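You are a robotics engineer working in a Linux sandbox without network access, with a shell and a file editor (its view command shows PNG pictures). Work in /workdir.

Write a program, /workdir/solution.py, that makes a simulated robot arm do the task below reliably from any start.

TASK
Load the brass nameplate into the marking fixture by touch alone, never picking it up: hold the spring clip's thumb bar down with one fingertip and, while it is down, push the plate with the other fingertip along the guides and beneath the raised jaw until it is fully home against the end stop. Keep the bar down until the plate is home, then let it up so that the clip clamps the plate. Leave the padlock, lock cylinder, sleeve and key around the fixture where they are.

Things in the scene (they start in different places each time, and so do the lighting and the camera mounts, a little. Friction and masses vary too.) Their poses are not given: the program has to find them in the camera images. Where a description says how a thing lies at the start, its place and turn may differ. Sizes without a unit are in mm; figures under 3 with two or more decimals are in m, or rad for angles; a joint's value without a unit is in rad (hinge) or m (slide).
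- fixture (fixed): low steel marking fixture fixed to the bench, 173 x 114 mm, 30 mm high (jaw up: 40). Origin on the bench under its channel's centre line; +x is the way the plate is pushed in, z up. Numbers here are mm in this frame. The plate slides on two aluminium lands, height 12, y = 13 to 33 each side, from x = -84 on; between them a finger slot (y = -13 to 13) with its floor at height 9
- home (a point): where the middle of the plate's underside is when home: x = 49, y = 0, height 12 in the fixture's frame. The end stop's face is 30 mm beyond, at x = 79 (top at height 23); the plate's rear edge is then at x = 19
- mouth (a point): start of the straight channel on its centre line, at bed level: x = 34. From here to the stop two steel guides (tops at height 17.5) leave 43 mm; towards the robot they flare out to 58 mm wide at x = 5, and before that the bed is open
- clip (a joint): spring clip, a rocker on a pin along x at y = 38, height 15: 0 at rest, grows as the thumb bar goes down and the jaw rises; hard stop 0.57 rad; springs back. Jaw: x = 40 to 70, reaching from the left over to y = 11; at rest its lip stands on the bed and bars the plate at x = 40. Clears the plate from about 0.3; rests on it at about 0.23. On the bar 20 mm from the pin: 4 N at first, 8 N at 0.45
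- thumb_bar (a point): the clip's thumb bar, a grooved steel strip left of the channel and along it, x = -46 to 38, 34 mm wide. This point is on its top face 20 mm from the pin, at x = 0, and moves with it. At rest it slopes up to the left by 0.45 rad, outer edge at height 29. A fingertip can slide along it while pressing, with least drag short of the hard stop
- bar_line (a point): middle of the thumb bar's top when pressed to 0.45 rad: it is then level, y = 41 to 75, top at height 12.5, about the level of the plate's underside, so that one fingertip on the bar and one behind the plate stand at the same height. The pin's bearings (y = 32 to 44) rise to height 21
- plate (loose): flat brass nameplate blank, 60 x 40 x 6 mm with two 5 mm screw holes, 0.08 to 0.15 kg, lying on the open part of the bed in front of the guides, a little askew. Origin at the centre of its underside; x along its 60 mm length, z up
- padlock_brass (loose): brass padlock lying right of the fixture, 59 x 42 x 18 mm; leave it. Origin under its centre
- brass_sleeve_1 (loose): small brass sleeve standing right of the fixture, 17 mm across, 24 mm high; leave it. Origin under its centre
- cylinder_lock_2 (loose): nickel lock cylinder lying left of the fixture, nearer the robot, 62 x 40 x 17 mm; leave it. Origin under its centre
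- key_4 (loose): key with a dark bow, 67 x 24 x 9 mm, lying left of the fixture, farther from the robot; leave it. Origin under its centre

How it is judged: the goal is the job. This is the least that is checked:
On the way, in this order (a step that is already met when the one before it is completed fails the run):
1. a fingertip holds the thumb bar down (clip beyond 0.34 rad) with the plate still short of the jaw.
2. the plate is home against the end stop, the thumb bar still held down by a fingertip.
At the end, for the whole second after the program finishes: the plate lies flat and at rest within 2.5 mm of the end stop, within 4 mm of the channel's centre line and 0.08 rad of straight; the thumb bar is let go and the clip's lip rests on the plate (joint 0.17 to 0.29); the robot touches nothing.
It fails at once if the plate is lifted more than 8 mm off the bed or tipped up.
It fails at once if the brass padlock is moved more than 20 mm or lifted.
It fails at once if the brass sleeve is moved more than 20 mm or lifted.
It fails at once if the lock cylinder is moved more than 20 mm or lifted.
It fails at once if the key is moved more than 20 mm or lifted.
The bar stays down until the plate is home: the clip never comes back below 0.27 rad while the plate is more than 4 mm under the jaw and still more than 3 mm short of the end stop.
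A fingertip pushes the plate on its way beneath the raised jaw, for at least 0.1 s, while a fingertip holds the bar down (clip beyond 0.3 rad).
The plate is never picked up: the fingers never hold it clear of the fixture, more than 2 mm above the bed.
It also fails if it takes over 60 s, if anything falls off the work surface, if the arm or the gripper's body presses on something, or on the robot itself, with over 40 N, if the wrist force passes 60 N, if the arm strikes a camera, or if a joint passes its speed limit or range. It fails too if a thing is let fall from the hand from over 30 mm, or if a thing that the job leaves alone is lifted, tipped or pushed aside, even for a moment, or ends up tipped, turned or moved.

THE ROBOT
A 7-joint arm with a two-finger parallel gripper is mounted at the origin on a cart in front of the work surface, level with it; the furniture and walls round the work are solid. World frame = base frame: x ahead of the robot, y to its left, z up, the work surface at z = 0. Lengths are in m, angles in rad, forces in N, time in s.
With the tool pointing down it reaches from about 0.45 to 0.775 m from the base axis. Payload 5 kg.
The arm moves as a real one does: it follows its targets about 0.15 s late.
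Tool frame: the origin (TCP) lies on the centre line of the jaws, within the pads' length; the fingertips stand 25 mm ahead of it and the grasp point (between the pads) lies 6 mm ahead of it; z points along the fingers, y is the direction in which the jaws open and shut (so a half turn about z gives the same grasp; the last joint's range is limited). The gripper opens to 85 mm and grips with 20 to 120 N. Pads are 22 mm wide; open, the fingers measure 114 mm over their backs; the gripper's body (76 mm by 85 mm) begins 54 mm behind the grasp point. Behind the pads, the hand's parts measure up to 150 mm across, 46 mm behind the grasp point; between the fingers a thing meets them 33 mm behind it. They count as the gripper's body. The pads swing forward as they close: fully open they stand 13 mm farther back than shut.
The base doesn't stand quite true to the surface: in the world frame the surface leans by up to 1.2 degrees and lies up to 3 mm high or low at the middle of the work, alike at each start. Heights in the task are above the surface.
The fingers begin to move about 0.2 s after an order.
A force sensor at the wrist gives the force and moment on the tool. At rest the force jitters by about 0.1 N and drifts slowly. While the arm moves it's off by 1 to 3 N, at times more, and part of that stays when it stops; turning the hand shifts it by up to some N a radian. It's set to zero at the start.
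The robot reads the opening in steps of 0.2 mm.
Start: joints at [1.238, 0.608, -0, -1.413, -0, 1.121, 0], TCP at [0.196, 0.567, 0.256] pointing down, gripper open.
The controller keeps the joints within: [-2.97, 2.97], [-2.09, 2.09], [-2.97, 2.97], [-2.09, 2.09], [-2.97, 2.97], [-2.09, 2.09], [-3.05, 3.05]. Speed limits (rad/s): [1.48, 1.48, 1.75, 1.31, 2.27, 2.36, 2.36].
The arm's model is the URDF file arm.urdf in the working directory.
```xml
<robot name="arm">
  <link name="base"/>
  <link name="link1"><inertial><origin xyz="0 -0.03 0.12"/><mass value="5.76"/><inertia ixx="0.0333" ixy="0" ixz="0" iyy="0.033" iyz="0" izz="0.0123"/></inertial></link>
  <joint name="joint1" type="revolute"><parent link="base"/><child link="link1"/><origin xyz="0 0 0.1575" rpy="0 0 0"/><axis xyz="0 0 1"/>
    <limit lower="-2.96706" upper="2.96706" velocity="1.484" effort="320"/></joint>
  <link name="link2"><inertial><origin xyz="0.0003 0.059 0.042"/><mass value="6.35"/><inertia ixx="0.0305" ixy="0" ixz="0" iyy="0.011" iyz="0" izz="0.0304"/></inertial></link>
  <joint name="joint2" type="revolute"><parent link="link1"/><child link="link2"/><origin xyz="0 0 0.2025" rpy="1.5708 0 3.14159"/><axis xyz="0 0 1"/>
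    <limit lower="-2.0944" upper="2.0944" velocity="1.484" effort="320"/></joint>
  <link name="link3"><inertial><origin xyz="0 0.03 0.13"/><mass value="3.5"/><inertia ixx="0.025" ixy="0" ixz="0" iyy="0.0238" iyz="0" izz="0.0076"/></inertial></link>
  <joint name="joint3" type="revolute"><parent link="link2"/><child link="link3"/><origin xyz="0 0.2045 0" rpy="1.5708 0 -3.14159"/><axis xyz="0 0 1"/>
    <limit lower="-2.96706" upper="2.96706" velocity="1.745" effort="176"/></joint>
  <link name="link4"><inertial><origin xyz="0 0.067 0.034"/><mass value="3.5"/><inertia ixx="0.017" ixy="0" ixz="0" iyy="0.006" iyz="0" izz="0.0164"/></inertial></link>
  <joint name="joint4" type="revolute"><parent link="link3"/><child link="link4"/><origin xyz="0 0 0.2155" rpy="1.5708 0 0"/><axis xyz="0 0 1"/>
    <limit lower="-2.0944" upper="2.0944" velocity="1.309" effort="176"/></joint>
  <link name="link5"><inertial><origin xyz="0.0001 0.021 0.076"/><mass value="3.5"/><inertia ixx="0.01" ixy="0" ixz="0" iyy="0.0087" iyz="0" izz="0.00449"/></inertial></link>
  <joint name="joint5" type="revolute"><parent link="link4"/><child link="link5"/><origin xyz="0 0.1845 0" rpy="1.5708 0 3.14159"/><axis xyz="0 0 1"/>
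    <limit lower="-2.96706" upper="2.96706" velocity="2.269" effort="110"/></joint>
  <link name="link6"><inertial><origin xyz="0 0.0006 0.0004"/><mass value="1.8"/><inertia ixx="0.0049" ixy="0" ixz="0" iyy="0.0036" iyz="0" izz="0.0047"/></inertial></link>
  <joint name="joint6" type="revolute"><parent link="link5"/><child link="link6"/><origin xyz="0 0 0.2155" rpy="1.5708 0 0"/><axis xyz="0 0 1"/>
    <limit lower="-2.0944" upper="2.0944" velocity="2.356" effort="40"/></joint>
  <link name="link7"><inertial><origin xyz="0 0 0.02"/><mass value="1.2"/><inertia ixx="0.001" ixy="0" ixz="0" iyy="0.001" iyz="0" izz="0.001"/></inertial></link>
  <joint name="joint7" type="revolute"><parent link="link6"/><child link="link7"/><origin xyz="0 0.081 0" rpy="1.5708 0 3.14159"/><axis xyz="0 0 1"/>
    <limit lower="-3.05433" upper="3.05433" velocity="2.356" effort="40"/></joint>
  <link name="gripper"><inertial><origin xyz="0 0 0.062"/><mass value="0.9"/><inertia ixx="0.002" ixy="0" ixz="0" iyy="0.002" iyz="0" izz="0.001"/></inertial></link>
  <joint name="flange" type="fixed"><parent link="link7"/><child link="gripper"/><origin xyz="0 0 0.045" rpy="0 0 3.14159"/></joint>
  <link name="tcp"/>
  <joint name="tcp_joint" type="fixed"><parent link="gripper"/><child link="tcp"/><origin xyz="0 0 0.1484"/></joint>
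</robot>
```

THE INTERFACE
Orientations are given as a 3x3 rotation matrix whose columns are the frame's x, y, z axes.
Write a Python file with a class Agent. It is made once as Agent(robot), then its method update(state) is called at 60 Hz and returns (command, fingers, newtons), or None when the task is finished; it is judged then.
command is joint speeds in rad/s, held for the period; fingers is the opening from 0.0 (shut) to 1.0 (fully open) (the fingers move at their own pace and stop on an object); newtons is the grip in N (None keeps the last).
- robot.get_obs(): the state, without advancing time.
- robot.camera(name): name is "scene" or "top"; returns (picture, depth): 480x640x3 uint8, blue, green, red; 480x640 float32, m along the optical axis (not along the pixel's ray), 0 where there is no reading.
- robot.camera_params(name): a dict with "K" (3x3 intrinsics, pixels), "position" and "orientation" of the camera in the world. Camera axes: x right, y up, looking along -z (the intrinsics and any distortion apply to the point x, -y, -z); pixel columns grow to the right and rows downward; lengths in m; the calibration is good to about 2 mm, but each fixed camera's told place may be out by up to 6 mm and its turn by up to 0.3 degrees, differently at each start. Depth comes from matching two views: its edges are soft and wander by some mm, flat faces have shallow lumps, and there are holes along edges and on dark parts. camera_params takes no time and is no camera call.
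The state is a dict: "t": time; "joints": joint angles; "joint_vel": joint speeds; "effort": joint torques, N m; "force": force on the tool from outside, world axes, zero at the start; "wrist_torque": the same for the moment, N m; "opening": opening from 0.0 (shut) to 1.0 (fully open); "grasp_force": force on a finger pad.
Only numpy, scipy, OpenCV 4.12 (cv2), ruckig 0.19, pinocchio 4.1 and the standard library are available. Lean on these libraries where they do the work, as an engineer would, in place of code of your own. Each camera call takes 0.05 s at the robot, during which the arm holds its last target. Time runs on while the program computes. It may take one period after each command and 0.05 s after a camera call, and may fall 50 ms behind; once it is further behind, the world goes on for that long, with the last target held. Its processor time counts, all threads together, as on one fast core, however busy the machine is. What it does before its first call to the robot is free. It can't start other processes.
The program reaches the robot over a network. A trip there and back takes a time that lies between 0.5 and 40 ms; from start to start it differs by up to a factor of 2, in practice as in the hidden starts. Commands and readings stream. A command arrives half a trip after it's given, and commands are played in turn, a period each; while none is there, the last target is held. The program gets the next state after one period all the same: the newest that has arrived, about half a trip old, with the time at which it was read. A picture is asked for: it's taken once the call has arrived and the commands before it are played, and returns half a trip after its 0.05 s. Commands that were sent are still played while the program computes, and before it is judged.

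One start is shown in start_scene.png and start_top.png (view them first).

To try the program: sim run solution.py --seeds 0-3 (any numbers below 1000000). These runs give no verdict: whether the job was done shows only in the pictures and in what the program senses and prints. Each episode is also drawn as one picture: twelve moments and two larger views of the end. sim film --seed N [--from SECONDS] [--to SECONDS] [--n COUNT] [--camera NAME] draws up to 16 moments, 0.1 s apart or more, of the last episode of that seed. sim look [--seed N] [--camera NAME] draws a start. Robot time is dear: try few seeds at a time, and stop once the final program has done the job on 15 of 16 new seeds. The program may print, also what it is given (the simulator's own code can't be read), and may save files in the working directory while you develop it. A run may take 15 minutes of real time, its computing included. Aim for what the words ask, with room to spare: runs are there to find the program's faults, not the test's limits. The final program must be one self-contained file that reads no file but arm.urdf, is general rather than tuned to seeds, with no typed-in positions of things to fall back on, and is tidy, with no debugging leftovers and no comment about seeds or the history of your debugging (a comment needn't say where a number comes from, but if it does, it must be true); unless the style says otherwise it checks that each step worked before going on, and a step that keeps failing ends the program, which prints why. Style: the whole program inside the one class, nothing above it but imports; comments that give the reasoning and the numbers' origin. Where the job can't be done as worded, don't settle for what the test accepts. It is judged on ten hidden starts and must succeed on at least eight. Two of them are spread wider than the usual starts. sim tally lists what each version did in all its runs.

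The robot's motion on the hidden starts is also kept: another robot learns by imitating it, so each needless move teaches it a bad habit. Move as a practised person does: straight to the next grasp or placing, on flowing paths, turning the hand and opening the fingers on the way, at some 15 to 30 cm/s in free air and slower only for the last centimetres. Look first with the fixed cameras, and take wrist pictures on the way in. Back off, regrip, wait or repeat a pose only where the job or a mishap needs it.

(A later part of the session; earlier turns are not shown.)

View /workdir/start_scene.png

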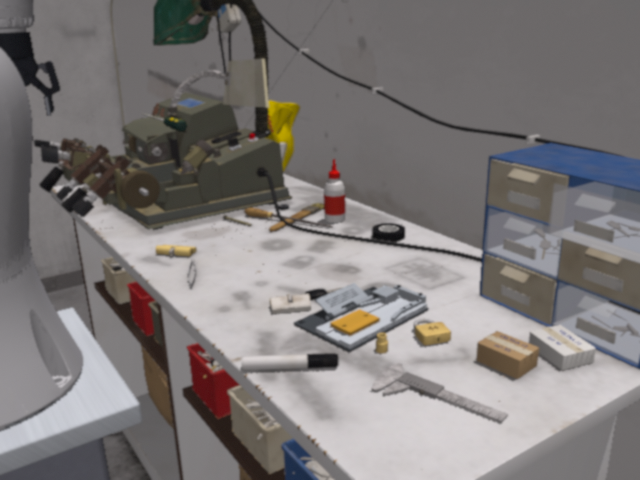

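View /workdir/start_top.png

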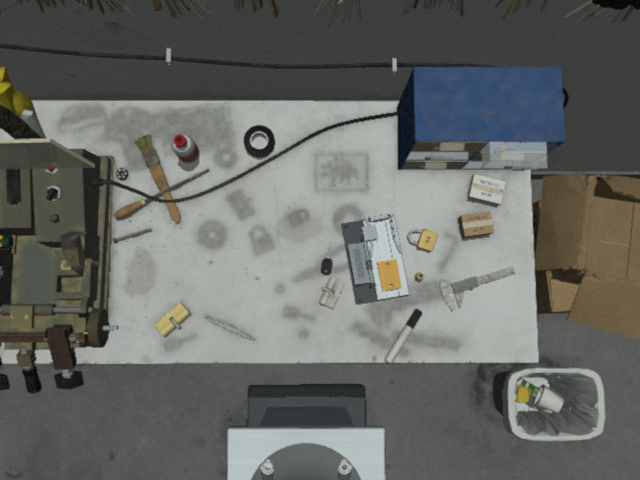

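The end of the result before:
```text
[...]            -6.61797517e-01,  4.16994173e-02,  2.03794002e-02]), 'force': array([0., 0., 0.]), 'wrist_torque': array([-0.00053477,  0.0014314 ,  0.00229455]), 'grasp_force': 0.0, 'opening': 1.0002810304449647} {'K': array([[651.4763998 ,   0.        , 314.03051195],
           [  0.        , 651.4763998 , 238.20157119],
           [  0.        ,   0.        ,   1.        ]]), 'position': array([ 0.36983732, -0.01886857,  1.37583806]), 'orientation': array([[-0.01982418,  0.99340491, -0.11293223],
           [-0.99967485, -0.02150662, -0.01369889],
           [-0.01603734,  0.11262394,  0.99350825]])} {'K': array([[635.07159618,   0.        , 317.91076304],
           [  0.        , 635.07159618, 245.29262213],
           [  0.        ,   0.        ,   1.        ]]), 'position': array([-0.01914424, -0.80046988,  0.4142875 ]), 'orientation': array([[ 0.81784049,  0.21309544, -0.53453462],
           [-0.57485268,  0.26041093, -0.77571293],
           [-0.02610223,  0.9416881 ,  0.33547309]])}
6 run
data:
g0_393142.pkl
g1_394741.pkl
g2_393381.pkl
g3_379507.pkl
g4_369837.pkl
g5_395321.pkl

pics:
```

```bash
cd /workdir; cat > v1.py <<'E'
import numpy as np,cv2,pickle,glob
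fs=sorted(glob.glob('data/g*.pkl'))
def proj(p,P):
    c=p['orientation'].T@(np.array(P)-p['position']); K=p['K']
    return K[0,0]*c[0]/-c[2]+K[0,2], K[1,1]*-c[1]/-c[2]+K[1,2]
T=[];S=[];D=[]
for f in fs:
    d=pickle.load(open(f,'rb'))
    im=d['top'][0][0]; T.append(cv2.resize(im[170:350,270:470],None,fx=3,fy=3,interpolation=cv2.INTER_CUBIC))
    im=d['scene'][0][0]; S.append(cv2.resize(im[230:400,260:500],None,fx=2.5,fy=2.5,interpolation=cv2.INTER_CUBIC))
cv2.imwrite('t.png',np.vstack([np.hstack(T[:3]),np.hstack(T[3:])]))
cv2.imwrite('s.png',np.vstack([np.hstack(S[:3]),np.hstack(S[3:])]))
E
python v1.py; sim look --seed 0 --camera foo
```

View /workdir/t.png

View /workdir/s.png

```text
refused: cameras: scene, top
```

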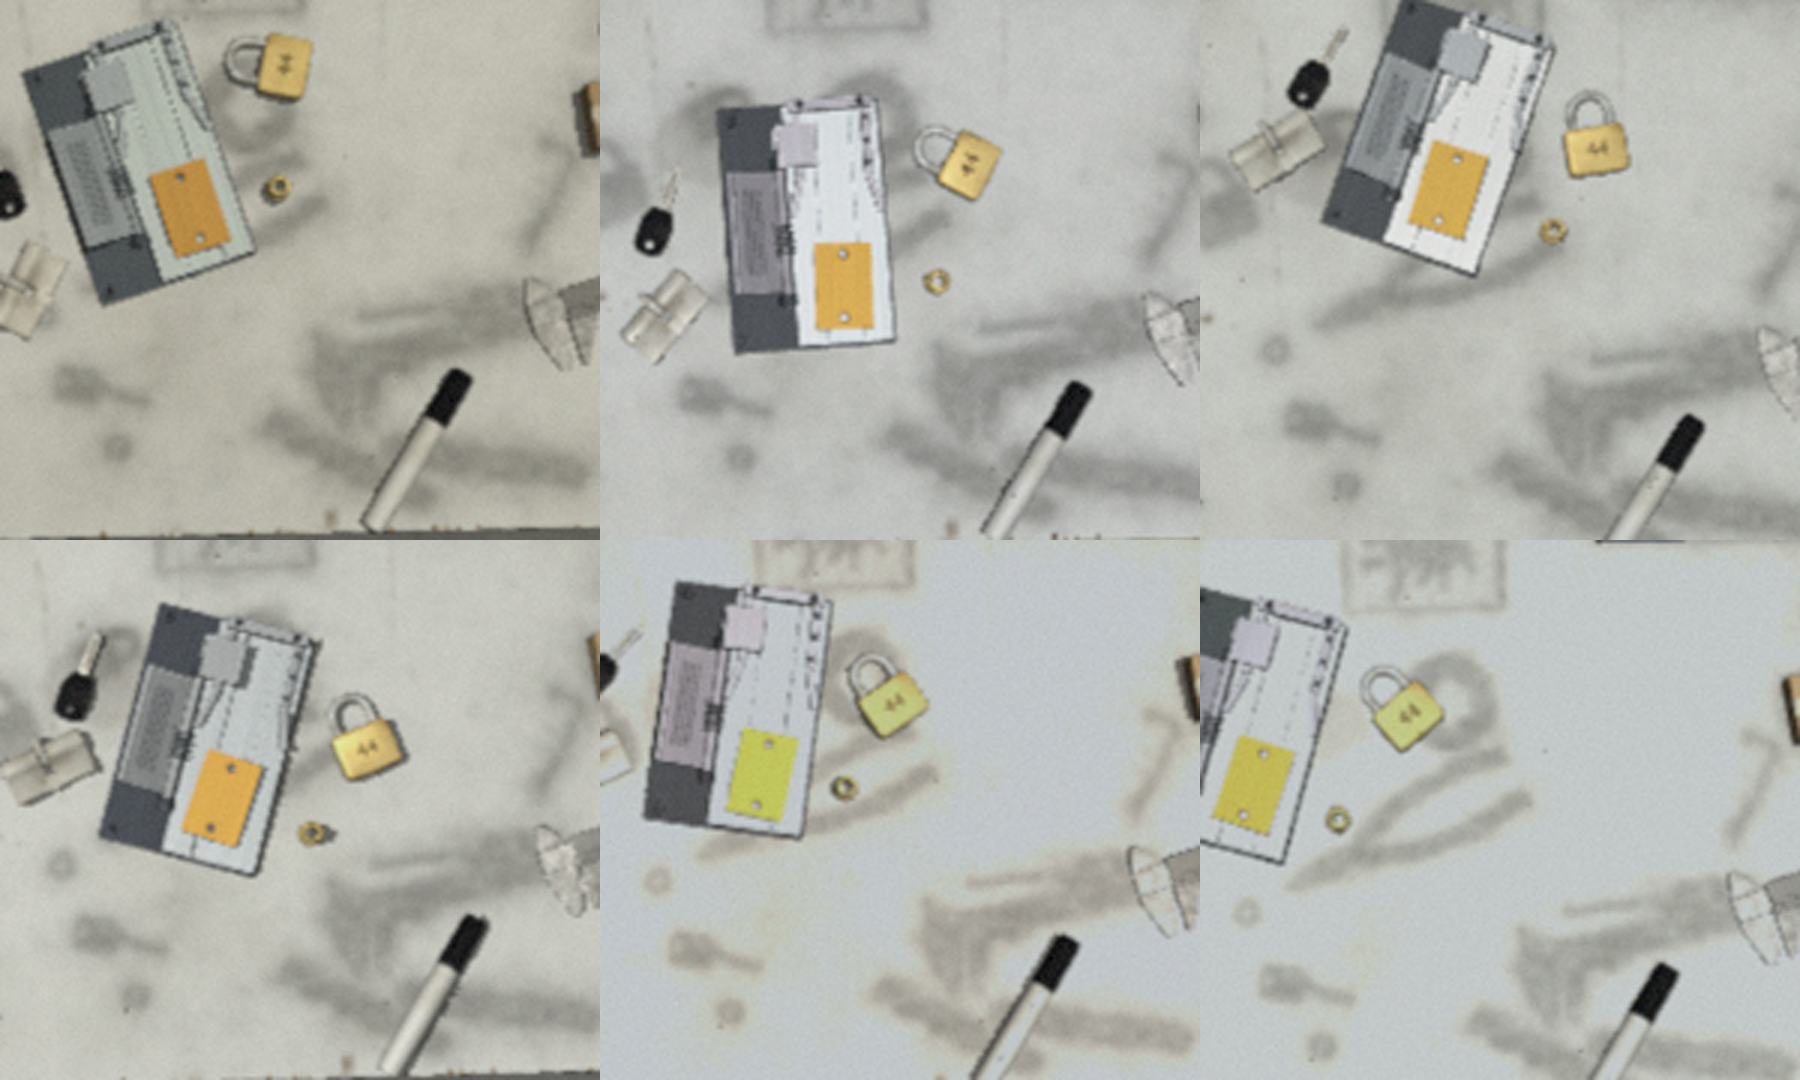

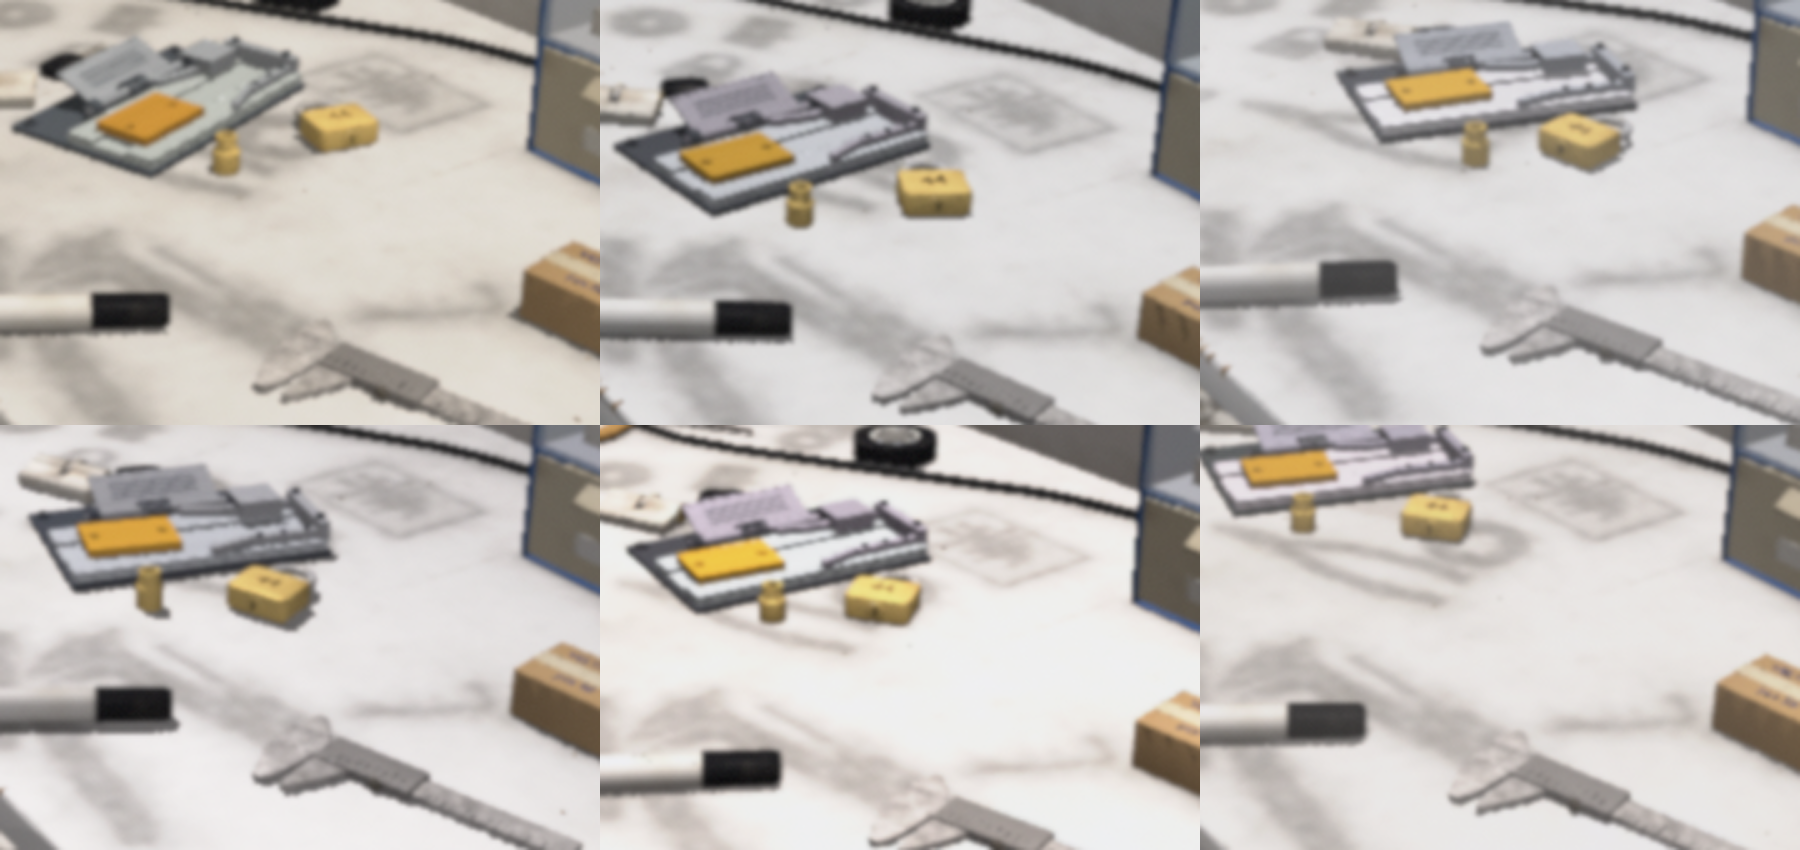

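```bash
cd /workdir; cat > util.py <<'E'
import numpy as np,cv2,pickle,glob
def load(pat='data/g*.pkl'): return [pickle.load(open(f,'rb')) for f in sorted(glob.glob(pat))]
def proj(p,P):
    c=(np.asarray(P)-p['position'])@p['orientation']; K=p['K']
    return np.stack([K[0,0]*c[...,0]/-c[...,2]+K[0,2], K[1,1]*c[...,1]/c[...,2]+K[1,2]],-1)
def cloud(p,D):
    K=p['K'];v,u=np.mgrid[:480,:640]
    c=np.stack([(u-K[0,2])/K[0,0]*D,-(v-K[1,2])/K[1,1]*D,-D],-1)
    return c@p['orientation'].T+p['position']
def ortho(p,im,x0,x1,y0,y1,z,res):
    X,Y=np.meshgrid(np.arange(x1,x0,-res),np.arange(y1,y0,-res),indexing='ij')
    uv=proj(p,np.stack([X,Y,X*0+z],-1)).astype(np.float32)
    return cv2.remap(im,uv[...,0],uv[...,1],cv2.INTER_CUBIC)
E
cat > v2.py <<'E'
from util import *
ds=load()
rows=[]
for i,d in enumerate(ds):
    out=[]
    for n in('top','scene'):
        p=d[n+'_p'];D=d[n][0][1];C=cloud(p,D)
        m=(D>0)&(C[...,0]>.42)&(C[...,0]<.8)&(C[...,1]>-.4)&(C[...,1]<.35)&(abs(C[...,2])<.03)
        P=C[m];w=np.ones(len(P),bool)
        A=np.c_[P[:,0]-.6,P[:,1]+.1,np.ones(len(P))]
        for t in(.01,.006,.004,.003,.003):
            c=np.linalg.lstsq(A[w],P[w,2],rcond=None)[0];r=P[:,2]-A@c;w=abs(r)<t
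        print(i,n,np.round(np.degrees(c[:2]),2),round(c[2]*1e3,1),'rms',round(r[w].std()*1e3,2),w.mean().round(2), 'frame diff',np.median(abs(D-d[n][1][1])[m]), np.abs(d[n][0][0].astype(int)-d[n][1][0]).mean())
        H=C[...,2]-(c[0]*(C[...,0]-.6)+c[1]*(C[...,1]+.1)+c[2])
        h=cv2.applyColorMap(np.clip((H+.008)/.04*255,0,255).astype(np.uint8),cv2.COLORMAP_TURBO);h[D==0]=0
        out.append(h)
    if i in(1,2): rows.append(np.hstack(out))
cv2.imwrite('t.png',cv2.resize(np.vstack(rows),None,fx=1.4,fy=1.4))
d=ds[1]
a=ortho(d['top_p'],np.mean([f[0] for f in d['top']],0).astype(np.uint8),.47,.69,-.24,-.04,.012,.0002)
cv2.imwrite('s.png',a)
E
python v2.py
```

View /workdir/t.png

View /workdir/s.png

```text
0 top [-0.3   1.18] -5.4 rms 1.66 0.48 frame diff 0.003087163 2.429193793402778
0 scene [-0.05  1.25] -2.4 rms 1.49 0.6 frame diff 0.002813816 0.5173426649305556
1 top [-0.1   0.84] -3.3 rms 1.67 0.48 frame diff 0.0031691194 2.3990386284722223
1 scene [0.07 0.95] -2.6 rms 1.49 0.58 frame diff 0.0027619898 0.5293630642361111
2 top [-0.24  1.01] 5.3 rms 1.67 0.5 frame diff 0.0030446053 2.3635774739583333
2 scene [-0.    1.18] 1.0 rms 1.52 0.56 frame diff 0.00283736 0.4994173177083333
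3 top [-0.01  1.17] 3.6 rms 1.66 0.49 frame diff 0.0031263828 2.44076171875
3 scene [0.05 1.26] -2.5 rms 1.53 0.57 frame diff 0.0027567744 0.5177658420138889
4 top [-0.2   1.09] -1.6 rms 1.67 0.47 frame diff 0.0031774044 2.537041015625
4 scene [-0.29  1.13] -3.8 rms 1.46 0.6 frame diff 0.002752602 0.5072102864583333
5 top [-0.07  0.99] -6.4 rms 1.66 0.49 frame diff 0.0030821562 2.4771799045138887
5 scene [-0.29  1.01] -0.2 rms 1.57 0.58 frame diff 0.0029409528 0.5047667100694444
```

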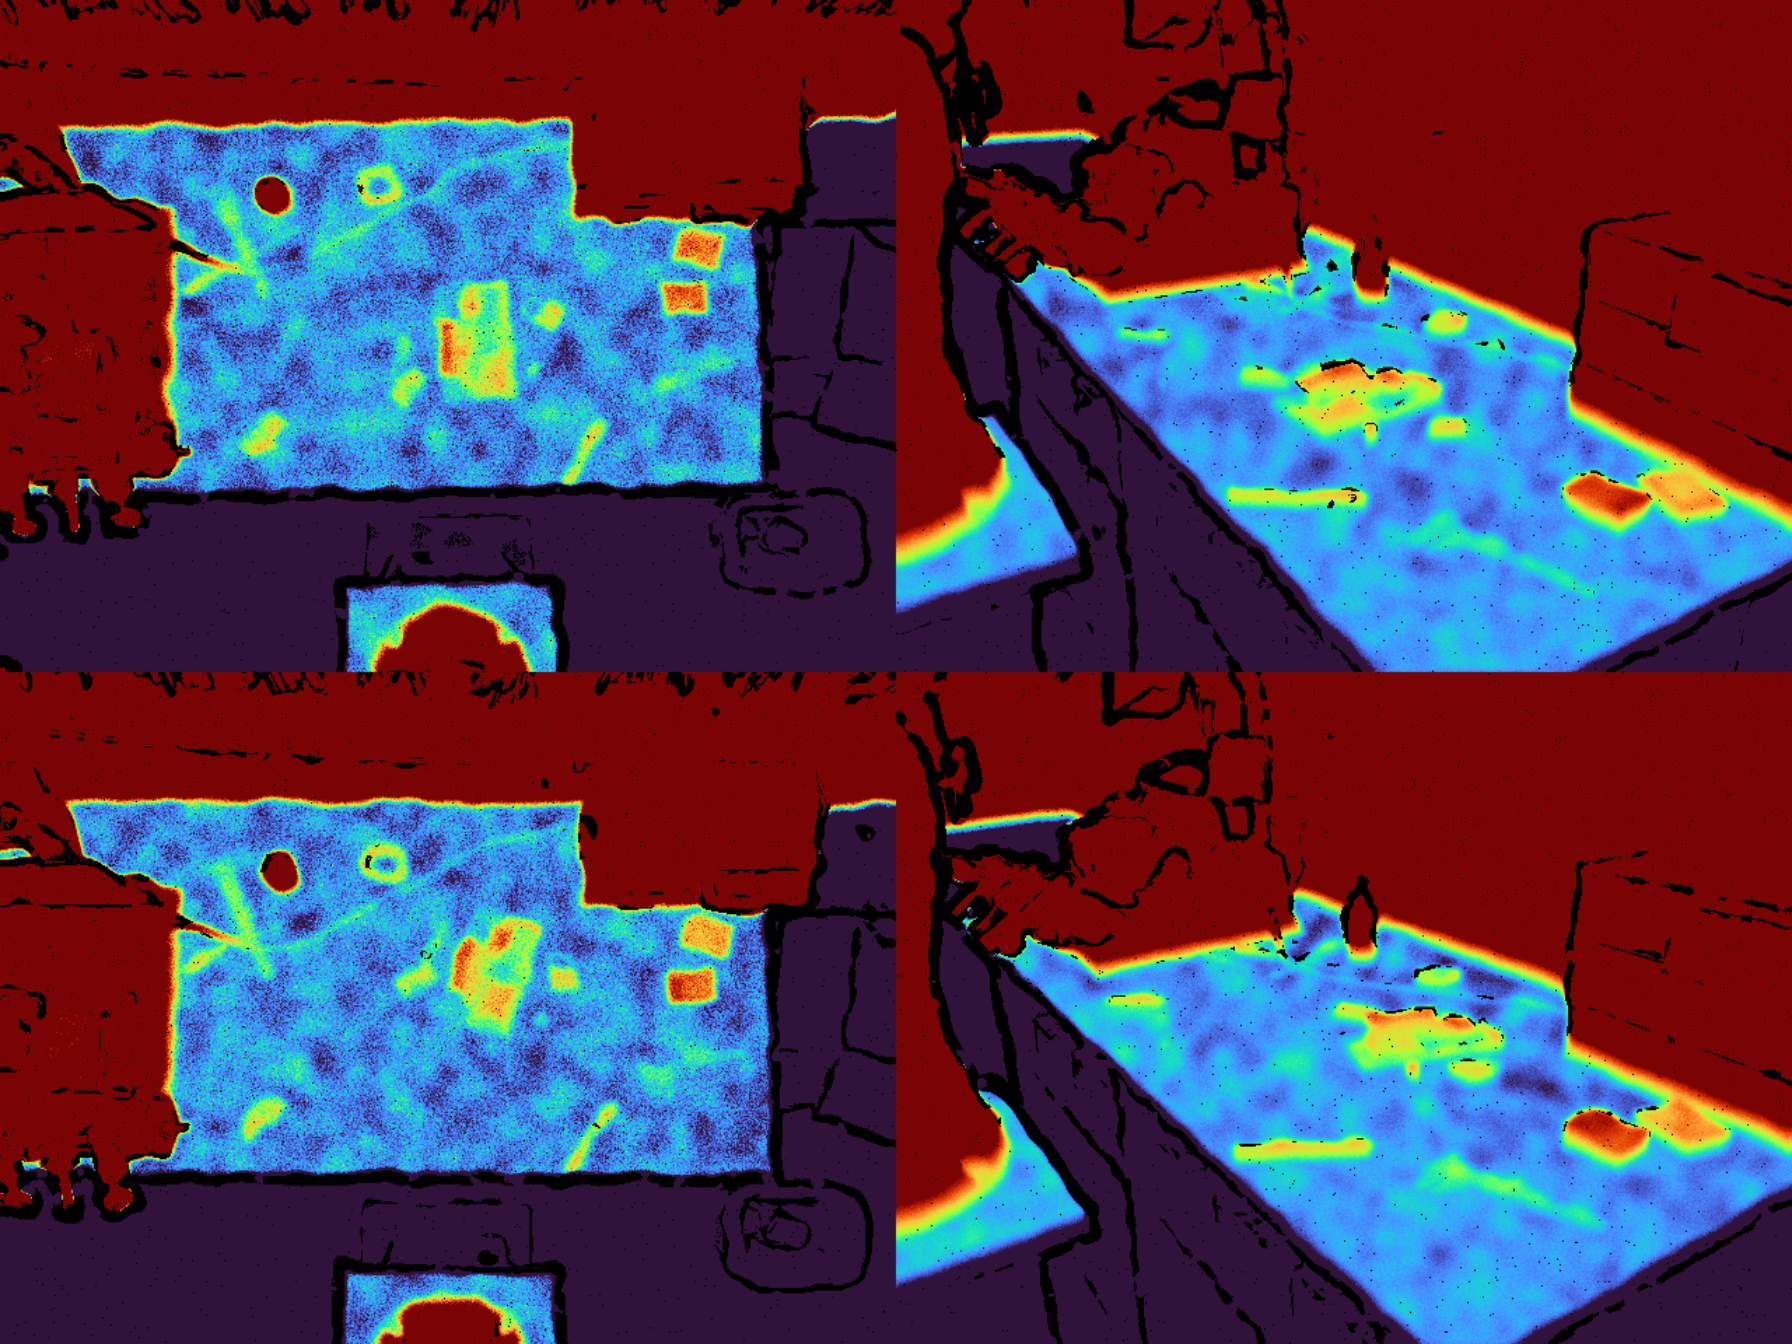

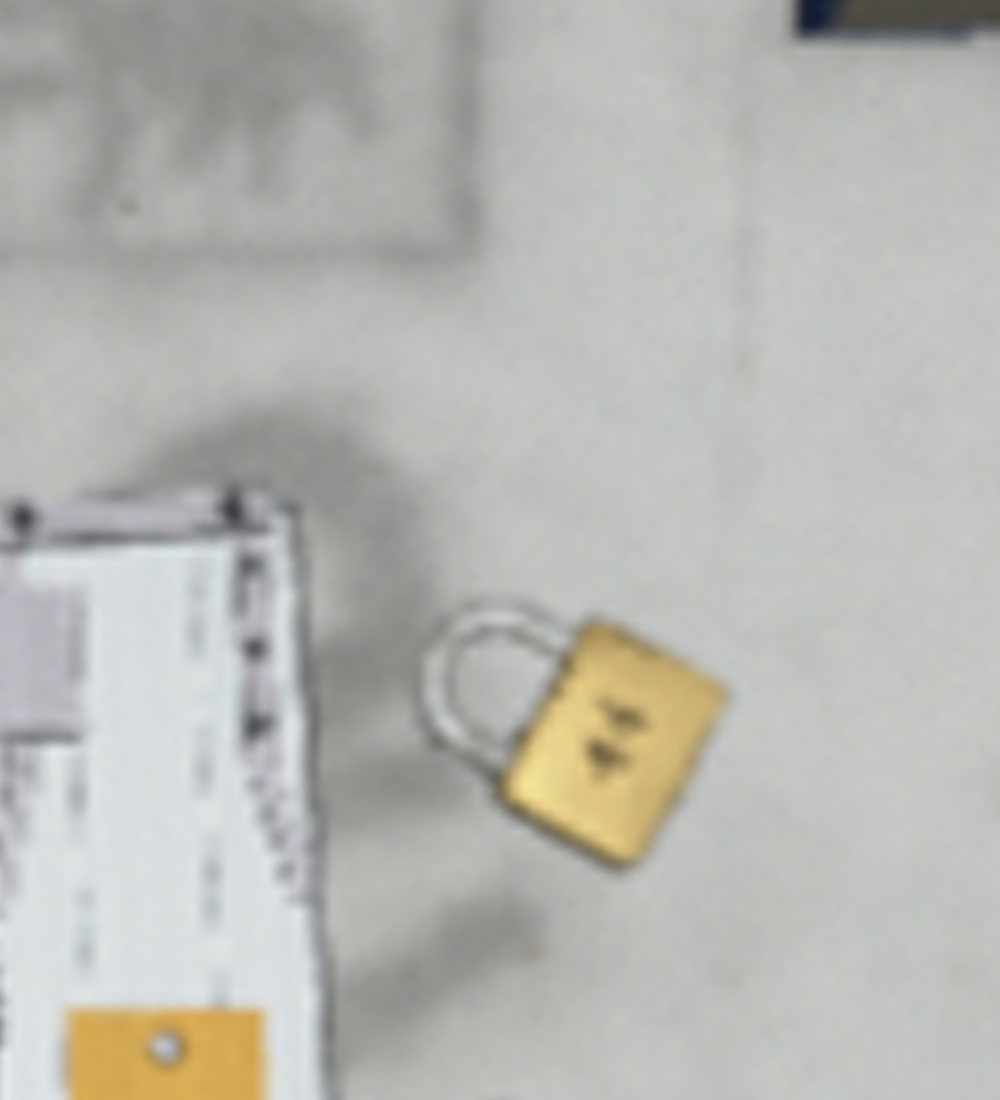

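```bash
cd /workdir; cat > v3.py <<'E'
from util import *
from scipy.optimize import minimize
ds=load()
def zt(x,y): return -0.0015+np.tan(np.radians(-.12))*(x-.6)+np.tan(np.radians(1.08))*(y+.1)
def view(p,im,pose,z,res=.00025,ext=(-.1,.1,-.05,.095)):
    X,Y=np.meshgrid(np.arange(ext[1],ext[0],-res),np.arange(ext[3],ext[2],-res),indexing='ij')
    c,s=np.cos(pose[2]),np.sin(pose[2]);x=pose[0]+c*X-s*Y;y=pose[1]+s*X+c*Y
    uv=proj(p,np.stack([x,y,zt(x,y)+z],-1)).astype(np.float32)
    return cv2.remap(im,uv[...,0],uv[...,1],cv2.INTER_CUBIC)
res=.002
X,Y=np.meshgrid(np.arange(.098,-.098,-res),np.arange(.09,-.046,-res),indexing='ij')
T=np.full(X.shape,.75,np.float32)
T[(abs(X)<.0865)&(Y<.079)&(Y>-.035)]=.25
T[(X>-.084)&(X<.085)&(abs(Y)<.033)]=.85
T[(X>-.046)&(X<.038)&(Y>.041)&(Y<.072)]=.5
out=[];poses=[]
for d in ds:
    p=d['top_p'];im=np.mean([f[0] for f in d['top']],0).astype(np.uint8);g=im.max(2).astype(np.float32)
    best=(-1,)
    for a in np.arange(-.7,.7,.02):
        v=view(p,g,(.6,-.05,a),.01,res,(-.3,.3,-.35,.35))
        r=cv2.matchTemplate(v,T,cv2.TM_CCOEFF_NORMED);_,m,_,l=cv2.minMaxLoc(r)
        if m>best[0]:
            fx=.3-l[1]*res-.098;fy=.35-l[0]*res-.09
            best=(m,.6+np.cos(a)*fx-np.sin(a)*fy,-.05+np.sin(a)*fx+np.cos(a)*fy,a)
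    print(best);poses.append(best[1:])
    v=view(p,im,best[1:],.012)
    for x in range(-100,100,20):cv2.line(v,(0,int((100-x)*4)),(12,int((100-x)*4)),(0,0,255) if x else (255,0,0))
    for y in range(-40,95,20):cv2.line(v,(int((95-y)*4),0),(int((95-y)*4),12),(0,0,255) if y else (255,0,0))
    out.append(v)
cv2.imwrite('t.png',np.vstack([np.hstack(out[:3]),np.hstack(out[3:])]))
cv2.imwrite('s.png',np.vstack([np.hstack([view(d['scene_p'],d['scene'][0][0],q,.012) for d,q in list(zip(ds,poses))[k:k+3]]) for k in(0,3)]))
E
python v3.py
```

View /workdir/t.png

View /workdir/s.png

```text
(0.8281762003898621, np.float64(0.5374279627138361), np.float64(-0.026489573592575692), np.float64(0.32000000000000095))
(0.8485209345817566, np.float64(0.5030158431770622), np.float64(-0.06985128019407855), np.float64(0.06000000000000072))
(0.8296348452568054, np.float64(0.5792338922119289), np.float64(-0.07871878770655563), np.float64(-0.33999999999999964))
(0.7791658639907837, np.float64(0.5172749603253102), np.float64(-0.06991401041530801), np.float64(-0.2799999999999996))
(0.8373485207557678, np.float64(0.5472643634367927), np.float64(-0.025282543895592237), np.float64(-0.15999999999999948))
(0.8247736096382141, np.float64(0.5499915142709988), np.float64(0.038742049531731514), np.float64(-0.2999999999999996))
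```

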